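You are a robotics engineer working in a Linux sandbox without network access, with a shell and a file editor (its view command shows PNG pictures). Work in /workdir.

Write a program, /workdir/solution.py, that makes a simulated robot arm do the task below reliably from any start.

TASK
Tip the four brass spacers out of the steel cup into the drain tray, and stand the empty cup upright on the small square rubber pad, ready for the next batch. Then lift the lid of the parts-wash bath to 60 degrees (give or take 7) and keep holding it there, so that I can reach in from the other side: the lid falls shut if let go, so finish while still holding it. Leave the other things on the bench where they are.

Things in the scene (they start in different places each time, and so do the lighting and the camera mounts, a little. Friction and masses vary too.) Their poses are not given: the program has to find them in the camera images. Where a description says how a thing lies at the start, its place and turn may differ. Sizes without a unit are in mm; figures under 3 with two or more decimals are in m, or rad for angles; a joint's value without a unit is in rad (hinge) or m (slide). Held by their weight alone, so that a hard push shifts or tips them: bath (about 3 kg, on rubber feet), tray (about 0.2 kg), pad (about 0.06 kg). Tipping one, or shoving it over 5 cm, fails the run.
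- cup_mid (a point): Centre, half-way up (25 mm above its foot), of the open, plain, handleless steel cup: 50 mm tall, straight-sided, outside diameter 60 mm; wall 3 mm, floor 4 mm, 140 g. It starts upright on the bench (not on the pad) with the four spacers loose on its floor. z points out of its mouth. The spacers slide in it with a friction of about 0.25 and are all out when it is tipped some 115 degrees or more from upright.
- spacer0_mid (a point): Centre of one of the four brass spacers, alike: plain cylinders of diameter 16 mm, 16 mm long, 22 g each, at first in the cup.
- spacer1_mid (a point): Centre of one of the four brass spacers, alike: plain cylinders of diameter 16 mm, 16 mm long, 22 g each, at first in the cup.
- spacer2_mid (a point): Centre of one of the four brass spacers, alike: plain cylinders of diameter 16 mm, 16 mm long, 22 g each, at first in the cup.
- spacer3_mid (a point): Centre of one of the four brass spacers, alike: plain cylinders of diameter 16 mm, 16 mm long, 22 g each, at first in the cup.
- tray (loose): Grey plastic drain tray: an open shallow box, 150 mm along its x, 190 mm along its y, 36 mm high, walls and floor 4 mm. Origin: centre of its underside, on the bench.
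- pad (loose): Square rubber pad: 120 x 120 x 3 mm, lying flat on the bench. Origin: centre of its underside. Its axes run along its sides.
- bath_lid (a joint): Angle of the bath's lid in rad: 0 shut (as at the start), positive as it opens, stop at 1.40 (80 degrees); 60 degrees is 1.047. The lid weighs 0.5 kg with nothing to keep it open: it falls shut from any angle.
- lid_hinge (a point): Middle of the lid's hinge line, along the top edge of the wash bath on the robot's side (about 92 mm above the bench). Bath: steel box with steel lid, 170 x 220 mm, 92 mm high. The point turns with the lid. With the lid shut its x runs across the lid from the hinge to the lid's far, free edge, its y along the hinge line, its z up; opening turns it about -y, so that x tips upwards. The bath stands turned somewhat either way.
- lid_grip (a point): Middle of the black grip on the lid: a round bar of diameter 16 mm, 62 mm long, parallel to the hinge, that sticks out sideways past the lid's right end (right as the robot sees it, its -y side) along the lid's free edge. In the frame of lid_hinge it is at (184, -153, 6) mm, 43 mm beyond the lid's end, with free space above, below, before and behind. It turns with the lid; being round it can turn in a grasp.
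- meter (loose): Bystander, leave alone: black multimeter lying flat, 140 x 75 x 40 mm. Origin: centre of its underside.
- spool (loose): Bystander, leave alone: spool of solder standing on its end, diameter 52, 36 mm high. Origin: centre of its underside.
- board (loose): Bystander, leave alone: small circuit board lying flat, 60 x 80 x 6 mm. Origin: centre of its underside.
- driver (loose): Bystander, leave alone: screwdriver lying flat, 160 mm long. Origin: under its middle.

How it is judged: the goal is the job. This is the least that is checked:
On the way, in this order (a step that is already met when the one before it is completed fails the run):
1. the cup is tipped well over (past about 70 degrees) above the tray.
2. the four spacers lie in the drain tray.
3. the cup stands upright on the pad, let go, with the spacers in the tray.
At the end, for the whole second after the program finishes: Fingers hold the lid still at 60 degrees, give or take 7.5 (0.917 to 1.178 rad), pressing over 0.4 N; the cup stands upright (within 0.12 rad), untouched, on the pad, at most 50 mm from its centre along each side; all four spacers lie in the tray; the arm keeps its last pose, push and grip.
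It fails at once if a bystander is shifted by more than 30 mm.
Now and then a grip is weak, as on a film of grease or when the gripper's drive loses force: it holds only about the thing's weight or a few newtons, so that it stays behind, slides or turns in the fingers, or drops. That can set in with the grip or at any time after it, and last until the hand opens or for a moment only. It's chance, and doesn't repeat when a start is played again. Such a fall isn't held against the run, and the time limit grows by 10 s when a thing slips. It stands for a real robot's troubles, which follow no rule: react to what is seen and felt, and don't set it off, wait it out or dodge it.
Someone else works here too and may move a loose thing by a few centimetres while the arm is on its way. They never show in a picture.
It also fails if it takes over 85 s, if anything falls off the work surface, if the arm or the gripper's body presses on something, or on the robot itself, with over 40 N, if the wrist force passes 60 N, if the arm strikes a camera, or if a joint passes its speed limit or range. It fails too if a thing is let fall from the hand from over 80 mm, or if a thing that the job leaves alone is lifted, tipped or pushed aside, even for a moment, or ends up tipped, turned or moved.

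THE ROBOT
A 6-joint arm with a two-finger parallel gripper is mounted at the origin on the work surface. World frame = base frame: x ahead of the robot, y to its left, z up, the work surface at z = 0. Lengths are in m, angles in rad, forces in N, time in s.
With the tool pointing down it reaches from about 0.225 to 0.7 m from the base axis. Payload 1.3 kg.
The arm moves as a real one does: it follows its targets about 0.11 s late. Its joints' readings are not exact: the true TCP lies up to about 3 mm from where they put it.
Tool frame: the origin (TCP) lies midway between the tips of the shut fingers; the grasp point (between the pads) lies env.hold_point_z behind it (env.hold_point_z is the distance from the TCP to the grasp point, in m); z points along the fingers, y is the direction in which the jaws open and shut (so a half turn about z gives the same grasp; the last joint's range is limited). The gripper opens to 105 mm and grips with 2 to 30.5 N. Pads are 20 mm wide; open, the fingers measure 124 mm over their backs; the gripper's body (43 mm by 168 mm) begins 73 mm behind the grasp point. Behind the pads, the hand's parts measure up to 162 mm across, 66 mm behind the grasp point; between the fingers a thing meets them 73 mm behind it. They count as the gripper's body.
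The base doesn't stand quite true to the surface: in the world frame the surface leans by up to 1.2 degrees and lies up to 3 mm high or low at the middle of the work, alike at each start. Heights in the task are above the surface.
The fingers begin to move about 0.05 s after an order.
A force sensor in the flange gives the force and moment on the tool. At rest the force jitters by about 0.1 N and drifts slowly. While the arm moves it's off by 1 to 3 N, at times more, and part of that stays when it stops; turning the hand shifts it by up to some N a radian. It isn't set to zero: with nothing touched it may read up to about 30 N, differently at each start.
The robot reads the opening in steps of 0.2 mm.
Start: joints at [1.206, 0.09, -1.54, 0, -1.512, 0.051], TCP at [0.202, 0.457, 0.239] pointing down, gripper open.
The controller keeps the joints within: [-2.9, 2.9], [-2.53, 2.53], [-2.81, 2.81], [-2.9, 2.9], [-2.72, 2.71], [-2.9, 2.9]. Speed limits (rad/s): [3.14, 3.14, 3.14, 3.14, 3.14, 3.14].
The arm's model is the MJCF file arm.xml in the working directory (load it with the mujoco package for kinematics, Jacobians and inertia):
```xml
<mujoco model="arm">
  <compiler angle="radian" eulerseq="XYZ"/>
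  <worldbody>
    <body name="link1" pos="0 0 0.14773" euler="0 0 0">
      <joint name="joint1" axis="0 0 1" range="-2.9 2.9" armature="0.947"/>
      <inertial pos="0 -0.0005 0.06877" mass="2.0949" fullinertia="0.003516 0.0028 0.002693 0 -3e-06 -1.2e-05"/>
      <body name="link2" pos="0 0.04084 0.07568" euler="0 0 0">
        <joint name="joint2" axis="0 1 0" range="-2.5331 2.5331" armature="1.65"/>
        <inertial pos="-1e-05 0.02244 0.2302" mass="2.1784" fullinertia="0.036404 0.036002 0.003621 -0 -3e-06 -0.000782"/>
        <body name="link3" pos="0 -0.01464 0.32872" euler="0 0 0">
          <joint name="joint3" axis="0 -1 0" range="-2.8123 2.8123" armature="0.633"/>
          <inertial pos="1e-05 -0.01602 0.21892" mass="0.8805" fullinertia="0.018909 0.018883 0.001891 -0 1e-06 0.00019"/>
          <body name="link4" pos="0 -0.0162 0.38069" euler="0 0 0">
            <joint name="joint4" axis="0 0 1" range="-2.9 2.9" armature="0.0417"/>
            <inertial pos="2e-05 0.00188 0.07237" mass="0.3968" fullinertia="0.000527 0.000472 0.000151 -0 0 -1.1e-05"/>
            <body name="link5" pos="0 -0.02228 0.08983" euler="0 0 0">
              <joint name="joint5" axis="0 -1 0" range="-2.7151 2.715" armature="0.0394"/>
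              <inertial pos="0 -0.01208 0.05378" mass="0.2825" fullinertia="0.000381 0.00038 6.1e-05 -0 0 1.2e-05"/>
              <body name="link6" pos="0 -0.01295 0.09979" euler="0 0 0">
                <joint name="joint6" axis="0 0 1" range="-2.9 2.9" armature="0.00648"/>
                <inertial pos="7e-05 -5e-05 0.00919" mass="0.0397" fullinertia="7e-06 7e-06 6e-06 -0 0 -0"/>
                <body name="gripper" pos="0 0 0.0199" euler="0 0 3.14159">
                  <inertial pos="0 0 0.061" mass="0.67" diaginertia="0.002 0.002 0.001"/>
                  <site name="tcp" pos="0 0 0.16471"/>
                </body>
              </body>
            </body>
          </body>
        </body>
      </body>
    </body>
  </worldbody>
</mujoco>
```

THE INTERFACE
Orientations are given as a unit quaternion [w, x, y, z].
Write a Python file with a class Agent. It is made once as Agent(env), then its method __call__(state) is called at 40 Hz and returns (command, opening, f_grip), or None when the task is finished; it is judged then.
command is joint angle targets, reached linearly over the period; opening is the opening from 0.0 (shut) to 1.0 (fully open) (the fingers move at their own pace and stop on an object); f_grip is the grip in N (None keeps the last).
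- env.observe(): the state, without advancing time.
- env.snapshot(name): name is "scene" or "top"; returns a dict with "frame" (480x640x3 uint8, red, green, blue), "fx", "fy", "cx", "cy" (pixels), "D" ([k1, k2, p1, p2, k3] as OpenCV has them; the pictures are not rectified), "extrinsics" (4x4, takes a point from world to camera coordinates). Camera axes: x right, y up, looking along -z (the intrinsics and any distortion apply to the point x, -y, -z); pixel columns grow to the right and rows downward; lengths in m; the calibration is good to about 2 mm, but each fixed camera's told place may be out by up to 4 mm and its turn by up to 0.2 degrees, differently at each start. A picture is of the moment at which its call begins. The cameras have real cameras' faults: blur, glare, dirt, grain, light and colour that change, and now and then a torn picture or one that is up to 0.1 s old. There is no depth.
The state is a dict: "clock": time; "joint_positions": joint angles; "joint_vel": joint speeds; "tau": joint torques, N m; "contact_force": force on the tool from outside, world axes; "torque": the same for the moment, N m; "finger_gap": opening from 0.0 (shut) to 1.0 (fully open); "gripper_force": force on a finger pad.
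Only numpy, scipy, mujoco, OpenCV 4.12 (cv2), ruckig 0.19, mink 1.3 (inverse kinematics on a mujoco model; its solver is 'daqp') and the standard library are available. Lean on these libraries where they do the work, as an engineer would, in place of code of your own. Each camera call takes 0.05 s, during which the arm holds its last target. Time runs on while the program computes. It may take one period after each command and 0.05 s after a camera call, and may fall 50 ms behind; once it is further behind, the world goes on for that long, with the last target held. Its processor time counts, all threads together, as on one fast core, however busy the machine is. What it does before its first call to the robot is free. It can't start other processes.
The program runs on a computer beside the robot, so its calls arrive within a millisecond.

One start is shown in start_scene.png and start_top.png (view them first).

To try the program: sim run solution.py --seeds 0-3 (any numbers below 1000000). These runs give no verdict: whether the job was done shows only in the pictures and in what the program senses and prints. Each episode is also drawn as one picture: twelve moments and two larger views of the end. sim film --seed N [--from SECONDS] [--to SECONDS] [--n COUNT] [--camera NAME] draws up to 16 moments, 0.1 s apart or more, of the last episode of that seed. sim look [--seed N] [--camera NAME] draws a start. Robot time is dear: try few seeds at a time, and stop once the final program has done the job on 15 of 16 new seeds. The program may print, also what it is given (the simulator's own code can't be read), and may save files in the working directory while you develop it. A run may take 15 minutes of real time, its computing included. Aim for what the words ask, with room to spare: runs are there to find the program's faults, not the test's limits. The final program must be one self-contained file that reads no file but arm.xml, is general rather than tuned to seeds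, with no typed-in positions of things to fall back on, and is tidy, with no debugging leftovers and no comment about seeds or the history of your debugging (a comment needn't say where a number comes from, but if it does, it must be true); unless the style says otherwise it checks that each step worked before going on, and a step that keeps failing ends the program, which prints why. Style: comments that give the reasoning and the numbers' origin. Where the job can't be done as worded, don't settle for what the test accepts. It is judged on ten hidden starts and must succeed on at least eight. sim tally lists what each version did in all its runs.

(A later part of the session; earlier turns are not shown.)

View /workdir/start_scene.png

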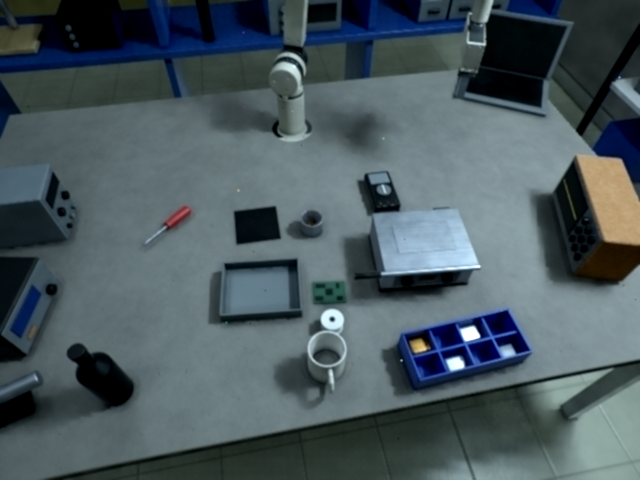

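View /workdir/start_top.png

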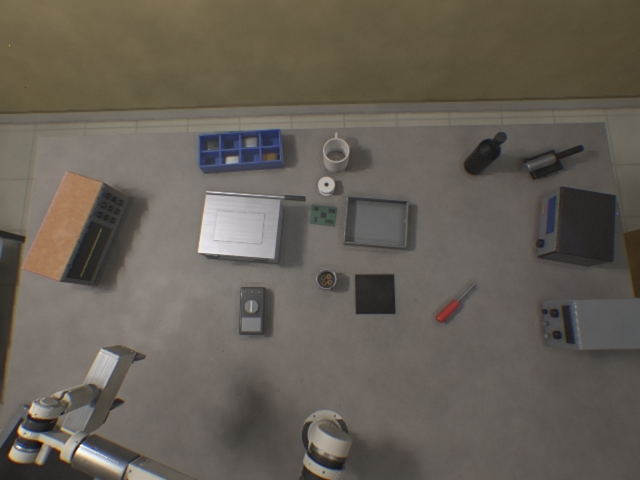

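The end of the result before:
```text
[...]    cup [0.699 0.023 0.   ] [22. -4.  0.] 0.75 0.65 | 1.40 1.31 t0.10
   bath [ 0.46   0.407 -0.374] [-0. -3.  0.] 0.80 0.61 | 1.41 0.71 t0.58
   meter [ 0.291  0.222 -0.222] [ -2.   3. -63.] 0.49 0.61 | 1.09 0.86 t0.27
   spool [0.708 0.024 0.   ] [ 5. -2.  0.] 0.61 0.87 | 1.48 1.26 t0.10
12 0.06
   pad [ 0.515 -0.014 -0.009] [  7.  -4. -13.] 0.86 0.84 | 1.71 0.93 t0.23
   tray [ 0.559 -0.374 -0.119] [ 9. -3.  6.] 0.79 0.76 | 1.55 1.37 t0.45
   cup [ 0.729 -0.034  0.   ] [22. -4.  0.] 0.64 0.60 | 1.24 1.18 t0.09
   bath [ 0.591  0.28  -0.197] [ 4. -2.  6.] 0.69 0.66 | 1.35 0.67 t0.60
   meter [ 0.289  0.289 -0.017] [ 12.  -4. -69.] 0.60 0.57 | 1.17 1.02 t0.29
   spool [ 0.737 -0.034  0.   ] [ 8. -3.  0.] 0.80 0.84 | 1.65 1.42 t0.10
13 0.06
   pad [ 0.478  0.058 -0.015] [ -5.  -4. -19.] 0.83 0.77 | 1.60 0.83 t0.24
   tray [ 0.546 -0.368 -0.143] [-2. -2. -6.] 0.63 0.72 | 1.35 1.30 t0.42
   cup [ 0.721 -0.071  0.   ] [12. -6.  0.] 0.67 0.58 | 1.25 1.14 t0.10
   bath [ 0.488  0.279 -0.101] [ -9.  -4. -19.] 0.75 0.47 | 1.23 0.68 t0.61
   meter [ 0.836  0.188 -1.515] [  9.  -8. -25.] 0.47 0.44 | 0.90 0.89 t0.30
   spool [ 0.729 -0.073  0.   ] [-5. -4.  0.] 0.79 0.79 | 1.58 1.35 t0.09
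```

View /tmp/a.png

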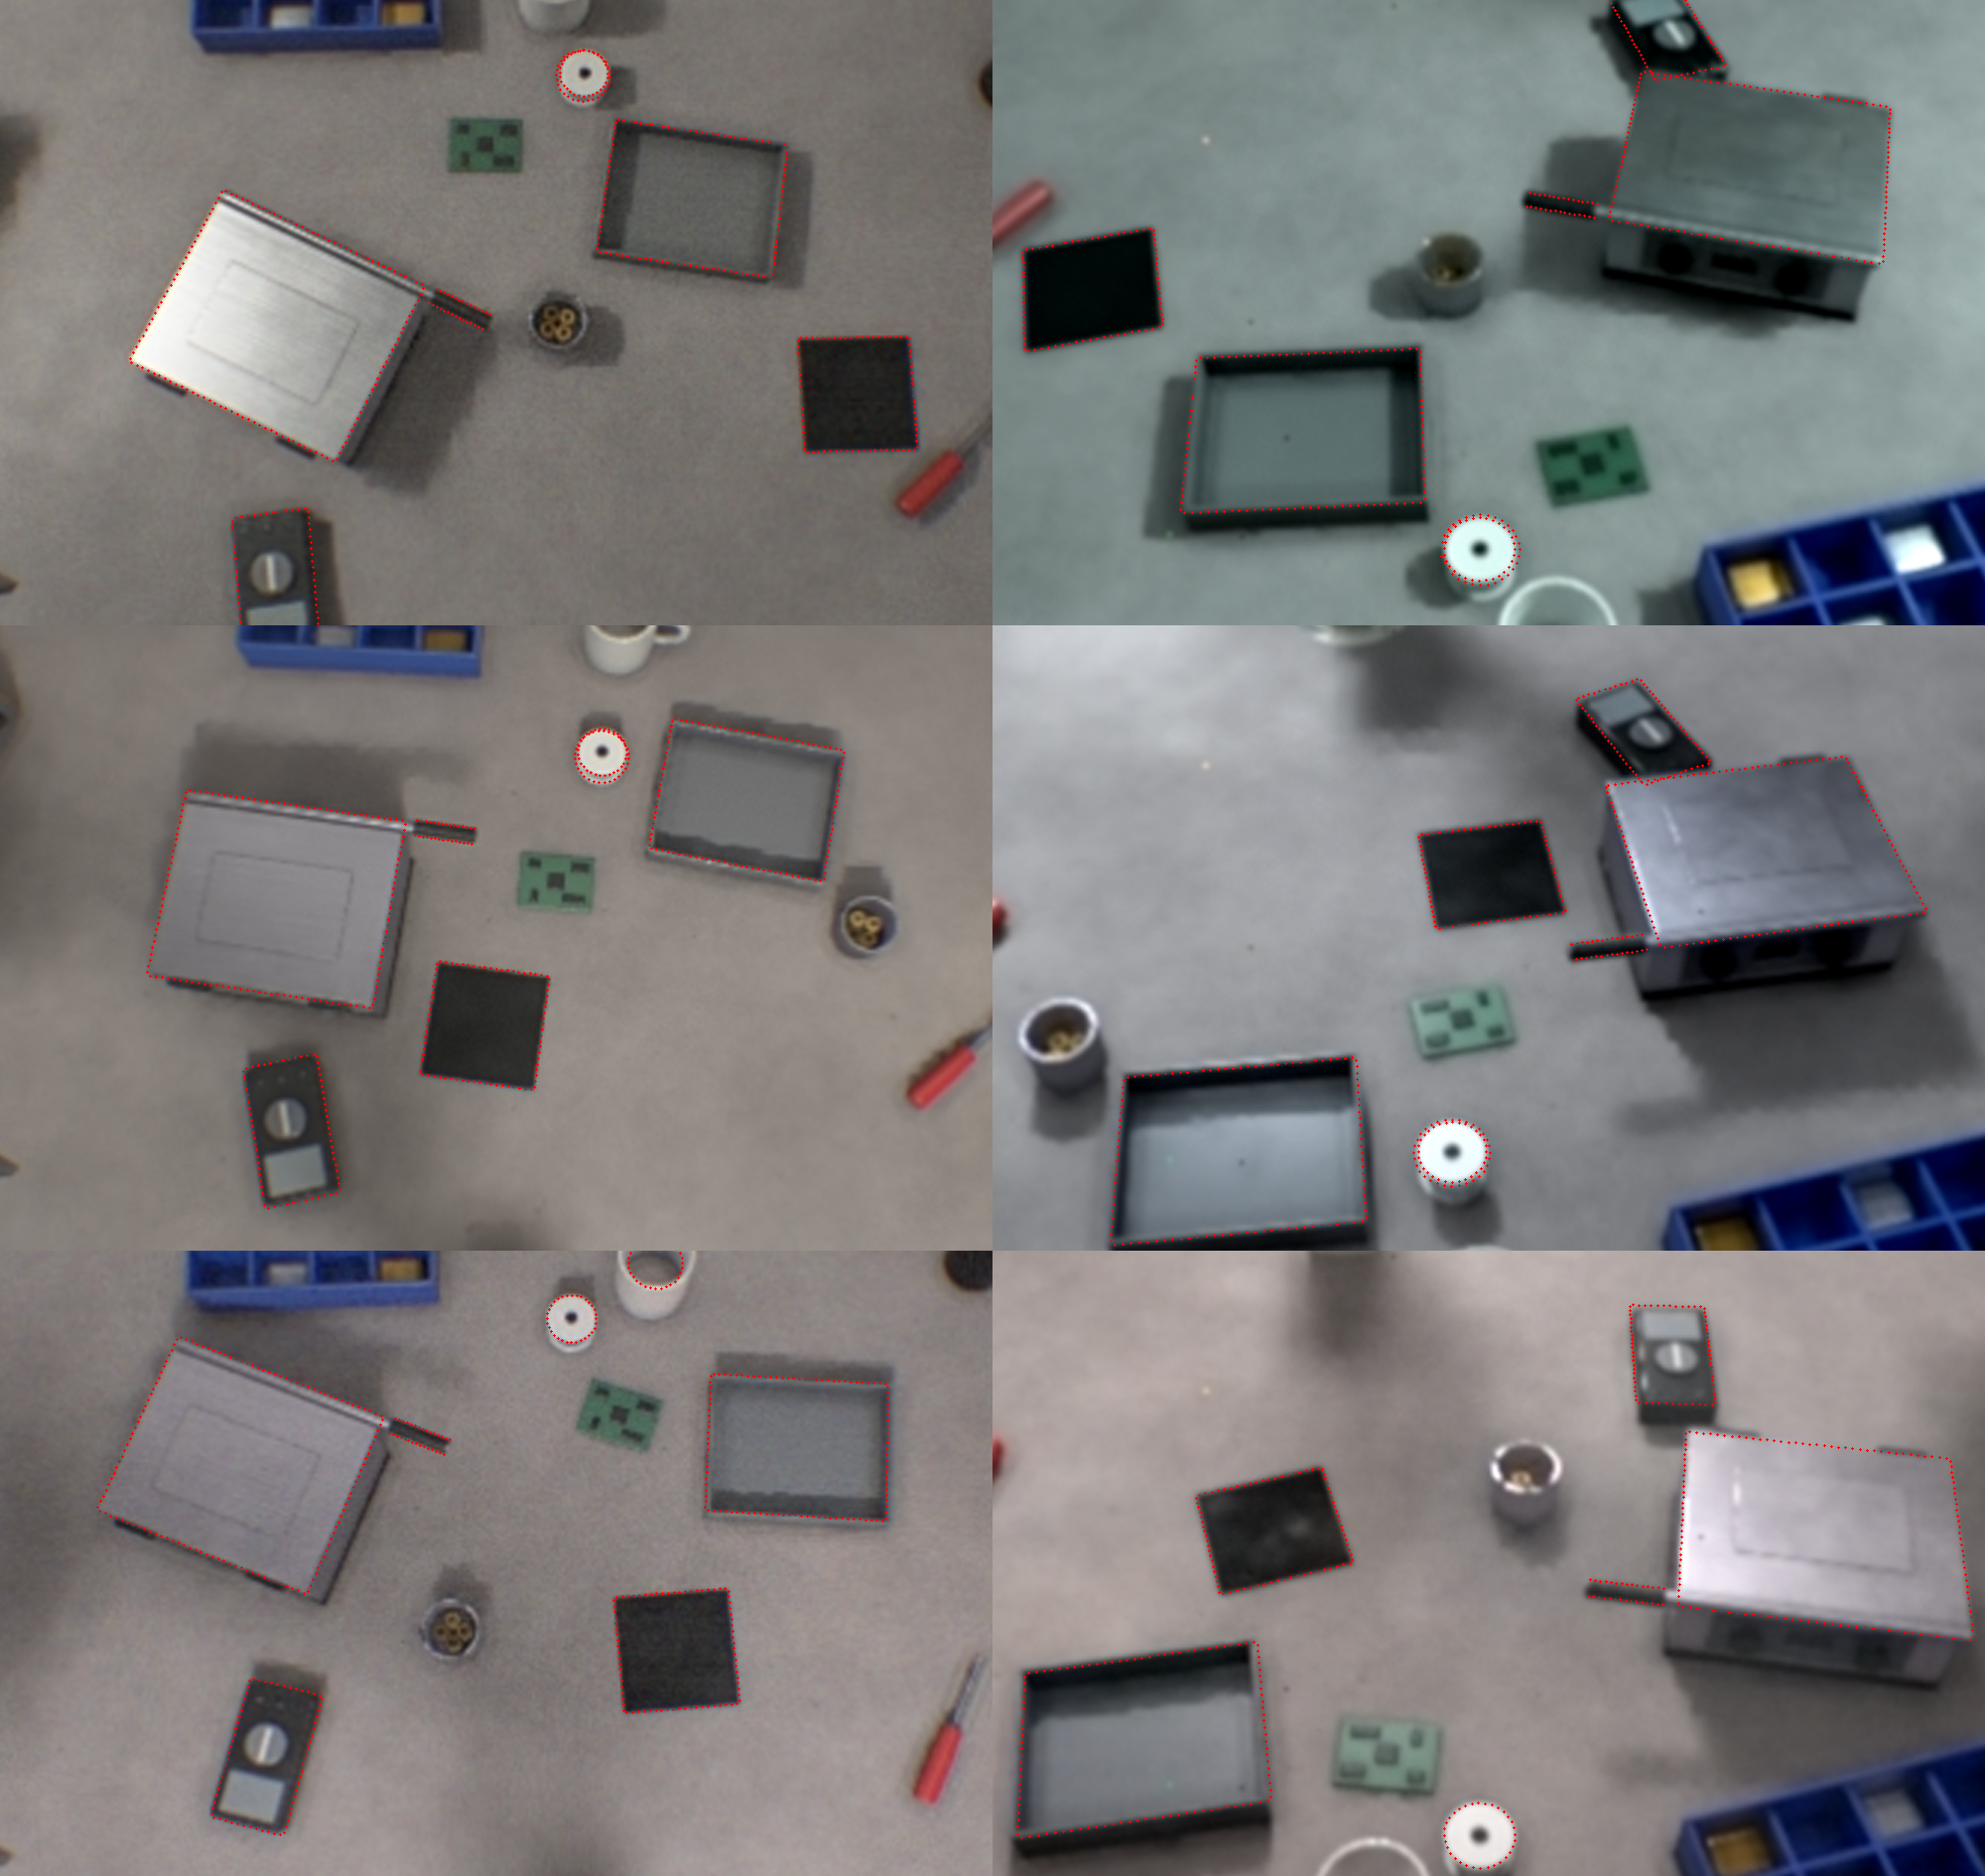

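```bash
cd /workdir/dev; cat > mot.py <<'E'
import numpy as np, mujoco, mink, ruckig
from scipy.interpolate import CubicSpline
DT=.025
def hand_axes(yaw,lean):
    d=np.array([np.cos(yaw),np.sin(yaw),0]); z=np.sin(lean)*d-np.cos(lean)*np.array([0,0,1.])
    y=np.array([-d[1],d[0],0])
    return np.column_stack([np.cross(y,z),y,z])
class Kin:
    def __init__(s,hold):
        s.m=mujoco.MjModel.from_xml_path('arm.xml'); s.m.site_pos[0,2]-=hold
        s.c=mink.Configuration(s.m); s.task=mink.FrameTask('tcp','site',1,.3,lm_damping=1e-2)
    def fk(s,q):
        s.c.update(q); return s.c.data.site_xpos[0].copy(),s.c.data.site_xmat[0].reshape(3,3).copy()
    def ik(s,pose,q):
        s.c.update(q); s.task.set_target(mink.SE3.from_rotation_and_translation(mink.SO3.from_matrix(hand_axes(*pose[3:])),pose[:3]))
        for i in range(25):
            if np.abs(s.task.compute_error(s.c)).max()<2e-4: return s.c.q
            s.c.integrate_inplace(mink.solve_ik(s.c,[s.task],1.,'daqp',1e-8,limits=[]),1.)
def ramp(T):
    n=int(T/DT)+1; t=np.arange(1,n+1)/n; return t**3*(10-15*t+6*t*t)
E
cat > touch.py <<'E'
import sys; sys.path.insert(0,'/workdir/dev')
from mot import *
import pickle,time
class Agent:
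    def __init__(s,env):
        s.env=env; s.k=Kin(env.hold_point_z); s.g=s.run(); s.open=1.
    def __call__(s,st):
        s.st=st
        try: s.q=next(s.g)
        except StopIteration: return None
        return s.q,s.open,20.
    def go(s,pose,T):
        q0=s.q; q1=s.k.ik(np.array(pose),q0)
        for u in ramp(T): yield q0+u*(q1-q0)
        for _ in range(12): yield q1
    def run(s):
        s.q=s.st['joint_positions']; print(s.k.fk(s.q))
        yield from s.go([.3,.3,.25,1.,0],1.)
        yield from s.go([.6,0,.3,.5,0],1.5)
        sh={'a':[s.env.snapshot(n) for n in('top','scene')]}
        yield from s.go([.7,-.1,.45,1.57,1.2],2)
        sh['b']=[s.env.snapshot(n) for n in('top','scene')]
        yield from s.go([.6,0,.3,.0,0],2)
        s.open=0
        for i in range(40):
            yield s.q
            if i%4==0: print(round(s.st['finger_gap'],3),round(s.st['gripper_force'],1),end='; ')
        pickle.dump(sh,open('/workdir/data/hand.pkl','wb'))
        for x,y in ((.7,.2),(.45,-.02),(.3,-.1),(.27,-.35),(.55,-.45),(.55,-.08)):
            a=np.arctan2(y,x)
            yield from s.go([x,y,.2,a,0],1.3)
            yield from s.go([x,y,.026,a,0],1.2)
            print('\nerr',(s.k.fk(s.st['joint_positions'])[0]-[x,y,.026]).round(4))
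            f0=s.st['contact_force']; z=.026; L=[]
            while z>0:
                z-=.0003; yield s.k.ik(np.array([x,y,z,a,0]),s.q)
                f=s.st['contact_force']-f0; L.append((round(z*1e3-11.5,1),round(float(s.k.fk(s.st['joint_positions'])[0][2]*1e3-11.5),1),round(float(f[2]),1)))
                if f[2]>6: break
            for _ in range(10): yield s.q
            print(x,y,L[-14::2],L[-1],s.st['contact_force']-f0,s.k.fk(s.st['joint_positions'])[0][2]*1e3-11.5)
            yield from s.go([x,y,.2,a,0],1.2)
E
cd ..; sim run dev/touch.py --seeds 0; ls pics; cd dev; python - <<'E'
import pickle,cv2,numpy as np,u
sh=pickle.load(open('../data/hand.pkl','rb'))
rows=[]
for k,p in(('a',[.6,0,.36]),('b',[.7,-.16,.47])):
    r=[]
    for c in sh[k]:
        x,y=u.proj(c,p).astype(int); r.append(cv2.resize(cv2.getRectSubPix(c['frame'][:,:,::-1].copy(),(220,200),(float(x),float(y))),None,fx=4,fy=4,interpolation=cv2.INTER_CUBIC))
    rows.append(np.hstack(r))
cv2.imwrite('/tmp/a.png',np.vstack(rows))
E
```

View /tmp/a.png

```text
seed 0: stopped at 0.36 s: joint 6 passed its speed limit (0.36 s)
  peaks (forces smoothed over 0.04 s; joint_speed as a share of its limit): {'wrist_N': 0.73, 'joint_speed': 1.1}
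  printed:
    (array([0.20191488, 0.45740413, 0.24968895]), array([[ 4.03887917e-01,  9.14808411e-01, -3.48822052e-04],
           [ 9.14808255e-01, -4.03888055e-01, -5.43527033e-04],
           [-6.38108161e-04, -9.95812914e-05, -9.99999791e-01]]))
1 run
Traceback (most recent call last):
  File "<stdin>", line 2, in <module>
FileNotFoundError: [Errno 2] No such file or directory: '../data/hand.pkl'
```

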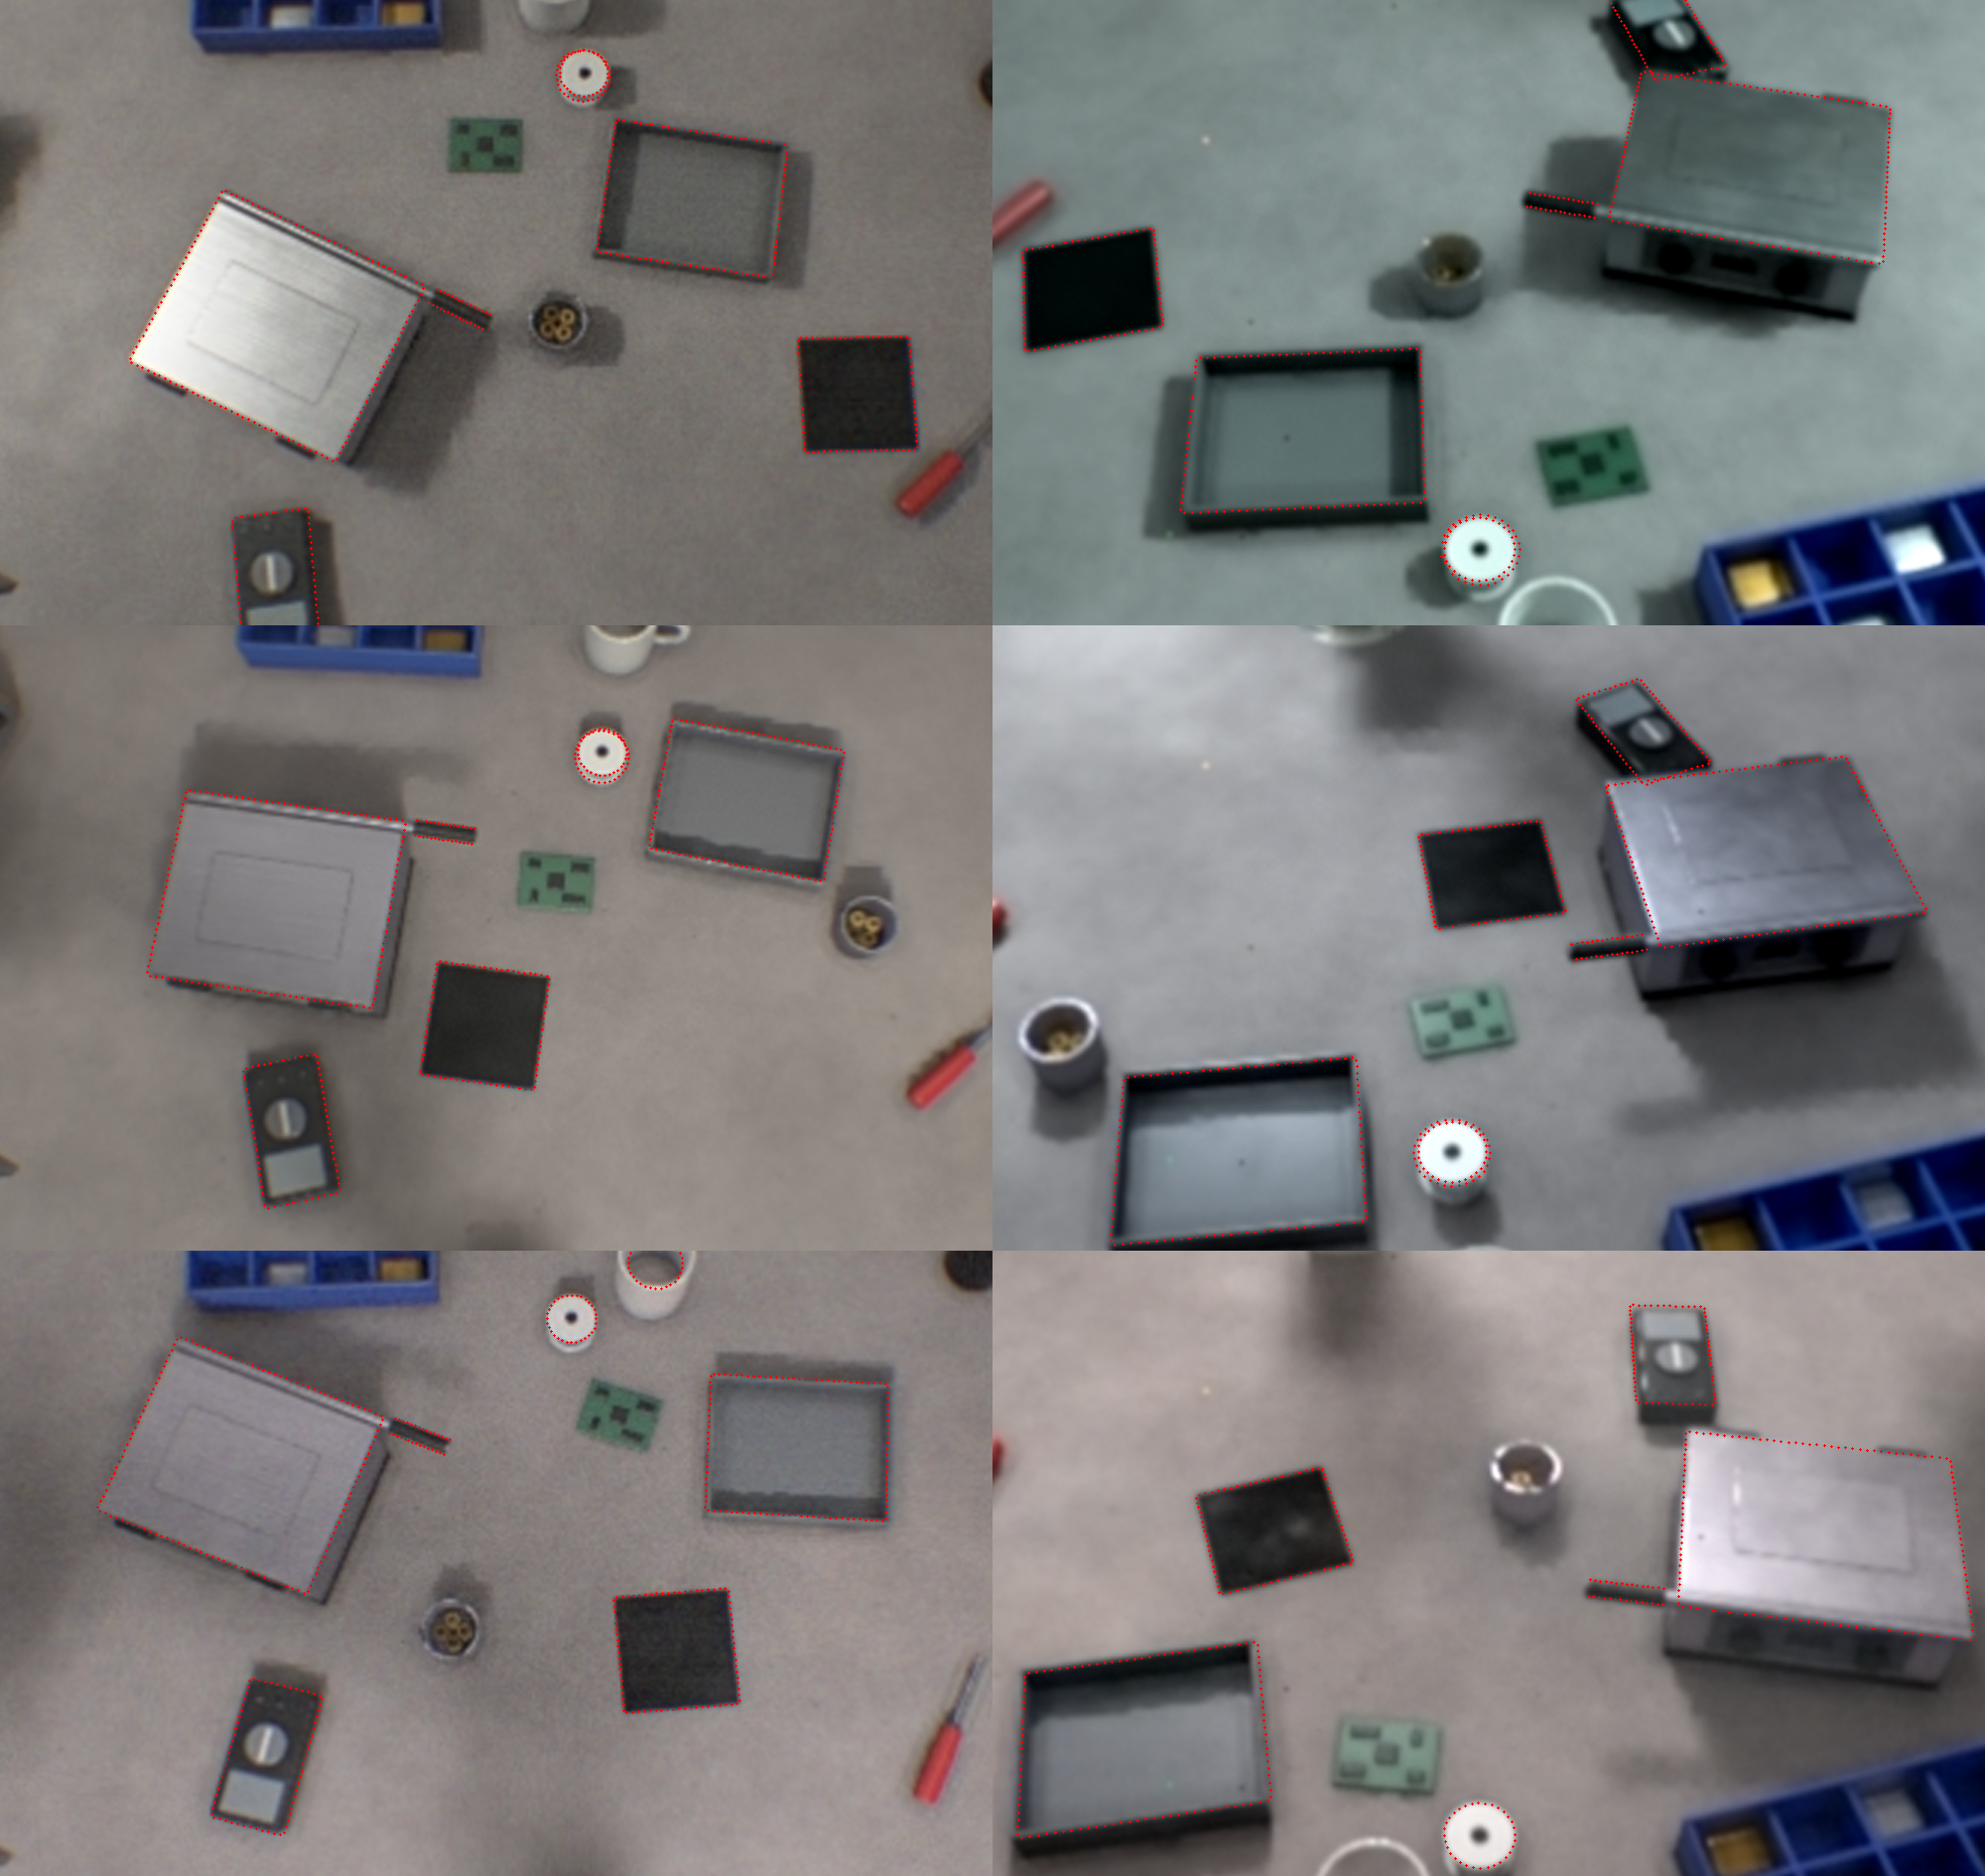

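```bash
cd /workdir; sed -i 's/y=np.array(\[-d\[1\],d\[0\],0\])/y=np.array([d[1],-d[0],0])/' dev/mot.py
python - <<'E'
import sys,time; sys.path.insert(0,'dev')
from mot import *
k=Kin(.0115); q=np.array([1.206, 0.09, -1.54, 0, -1.512, 0.051])
for p in ([.3,.3,.25,1.,0],[.6,0,.3,.5,0],[.7,-.1,.45,1.57,1.2],[.6,0,.3,0,0],[.7,.2,.2,.28,0]):
    t=time.time(); q=k.ik(np.array(p),q); print(q.round(2),time.time()-t)
E
```

```text
[ 0.84 -0.14 -1.77 -0.   -1.52 -0.16] 0.0009250640869140625
[ 0.04  0.41 -1.06 -0.   -1.67 -0.46] 0.0006692409515380859
Traceback (most recent call last):
  File "<stdin>", line 5, in <module>
AttributeError: 'NoneType' object has no attribute 'round'
```

```bash
cd /workdir; sed -i 's/\[.7,-.1,.45,1.57,1.2\],2/[.58,.05,.4,1.57,1.2],2.5/; s/\[.6,0,.3,.0,0\],2)/[.6,0,.3,.0,0],2.5)/' dev/touch.py
sim run dev/touch.py --seeds 0; ls pics; cd dev; python - <<'E'
import pickle,cv2,numpy as np,u
sh=pickle.load(open('../data/hand.pkl','rb'))
rows=[]
for k,p in(('a',[.6,0,.38]),('b',[.58,-.06,.44])):
    r=[]
    for c in sh[k]:
        x,y=u.proj(c,p).astype(int); r.append(cv2.resize(cv2.getRectSubPix(c['frame'][:,:,::-1].copy(),(220,200),(float(x),float(y))),None,fx=4,fy=4,interpolation=cv2.INTER_CUBIC))
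    rows.append(np.hstack(r))
cv2.imwrite('/tmp/c.png',np.vstack(rows))
E
```

View /tmp/c.png

```text
seed 0: ran (49.15 s)
  peaks (forces smoothed over 0.04 s; joint_speed as a share of its limit): {'wrist_N': 18.38, 'joint_speed': 0.54}
  printed:
    (array([0.20191488, 0.45740413, 0.24968895]), array([[ 4.03887917e-01,  9.14808411e-01, -3.48822052e-04],
           [ 9.14808255e-01, -4.03888055e-01, -5.43527033e-04],
           [-6.38108161e-04, -9.95812914e-05, -9.99999791e-01]]))
    1.001 0.0; 0.912 0.0; 0.712 0.0; 0.498 0.0; 0.281 0.0; 0.07 0.0; 0.009 0.0; 0.005 0.0; 0.005 0.0; 0.005 0.0; 
    err [ 0.0003 -0.0001  0.0003]
    0.7 0.2 [(-5.3, -4.1, -0.5), (-5.9, -4.7, -0.3), (-6.5, -5.3, -0.6), (-7.1, -5.9, -0.4), (-7.7, -6.0, 2.3), (-8.3, -6.0, 3.7), (-8.9, -6.0, 5.6)] (-9.2, -6.0, 6.5) [-6.14494121 -1.66005358  8.1607645 ] -6.034308007843454
    
    err [0.0004 0.     0.0005]
    0.45 -0.02 [(2.5, 3.7, -0.5), (1.9, 3.1, -0.2), (1.3, 2.5, -0.3), (0.7, 1.9, -0.1), (0.1, 1.3, 0.1), (-0.5, 0.7, 0.2), (-1.1, 0.1, 3.0)] (-1.4, 0.1, 6.0) [-4.92170591  1.2587991   9.74040668] 0.057427536005249635
    
    err [ 0.0004 -0.0001  0.0005]
    0.3 -0.1 [(5.8, 7.0, -0.4), (5.2, 6.4, -0.5), (4.6, 5.8, -0.1), (4.0, 5.2, -0.4), (3.4, 4.6, -0.6), (2.8, 4.0, -0.4), (2.2, 3.6, 5.6)] (1.9, 3.6, 8.9) [-6.22347804  3.17965483 16.46147384] 3.5379634084033267
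    
    err [ 0.0003 -0.0004  0.0004]
    0.27 -0.35 [(6.1, 7.3, 0.3), (5.5, 6.7, 0.4), (4.9, 6.1, 0.6), (4.3, 5.5, 0.2), (3.7, 4.9, 0.9), (3.1, 4.3, 0.7), (2.5, 3.9, 4.8)] (2.2, 3.8, 7.1) [-3.28221129  4.63819702 11.23561495] 3.7912777747731816
    
    err [ 0.0002 -0.0002  0.0003]
    0.55 -0.45 [(-1.7, -0.5, -0.4), (-2.3, -1.1, 0.0), (-2.9, -1.7, 0.1), (-3.5, -2.3, -0.0), (-4.1, -2.4, 2.6), (-4.7, -2.4, 4.0), (-5.3, -2.4, 5.9)] (-5.6, -2.4, 7.1) [-4.44874821  4.66224598  8.2908632 ] -2.4528317632925187
    
    err [ 0.0004 -0.0001  0.0006]
    0.55 -0.08 [(-0.2, 1.0, 0.6), (-0.8, 0.4, 0.6), (-1.4, -0.2, 0.5), (-2.0, -0.8, 0.4), (-2.6, -1.4, -0.1), (-3.2, -2.0, 0.0), (-3.8, -2.2, 5.1)] (-4.1, -2.2, 6.0) [-4.66021812  0.99795911  9.1106947 ] -2.1997294392659867
seed 0 drawn, picture: /workdir/pics/film_16_0.png
1 run
film_16_0.png
```

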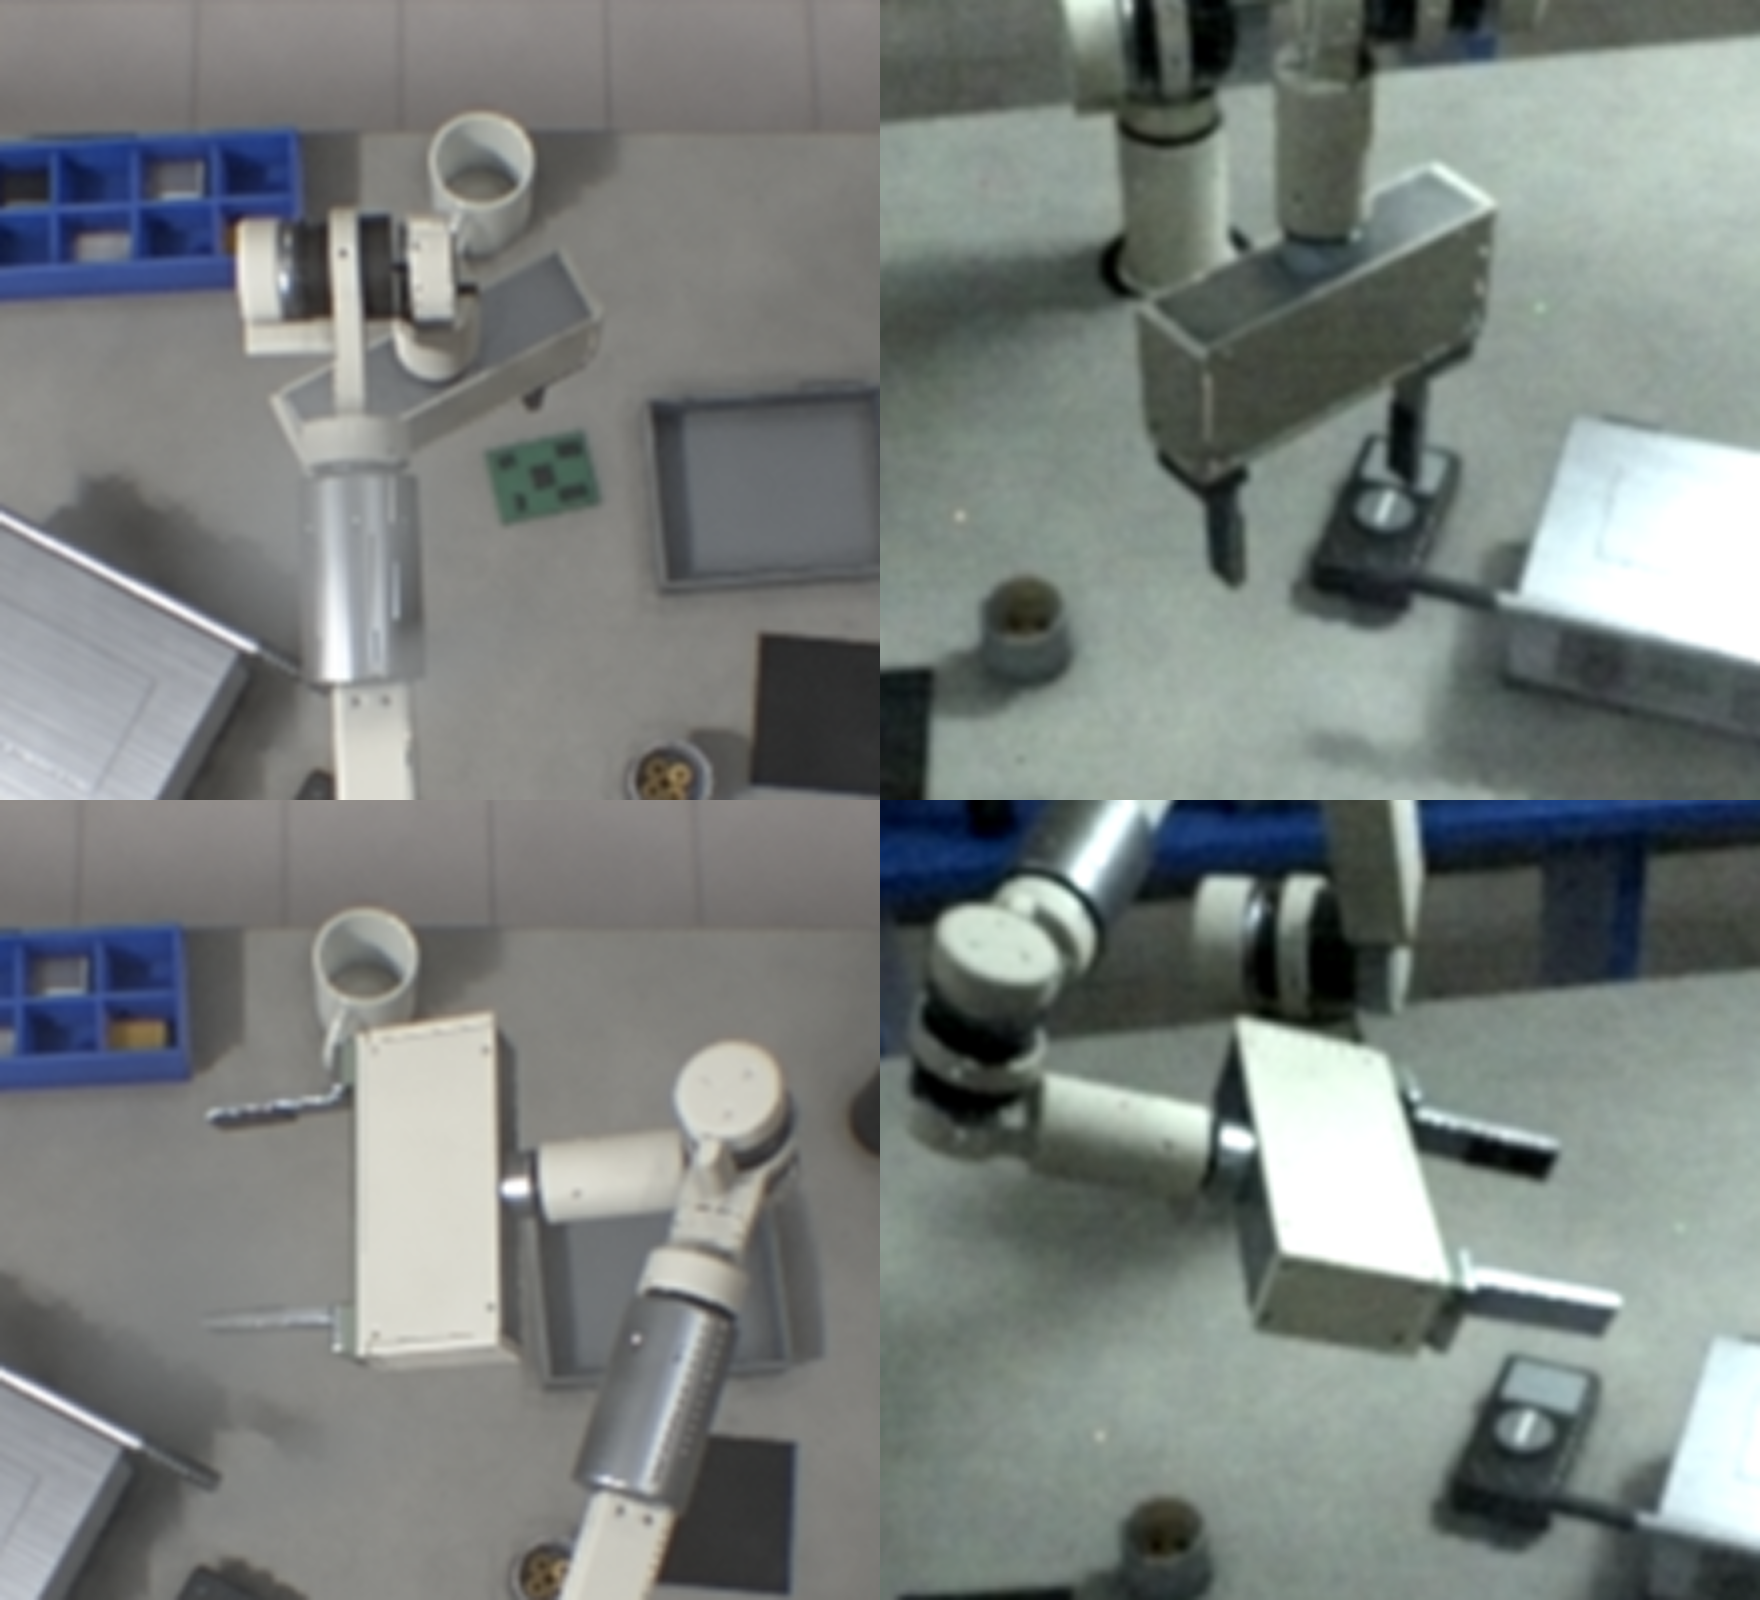

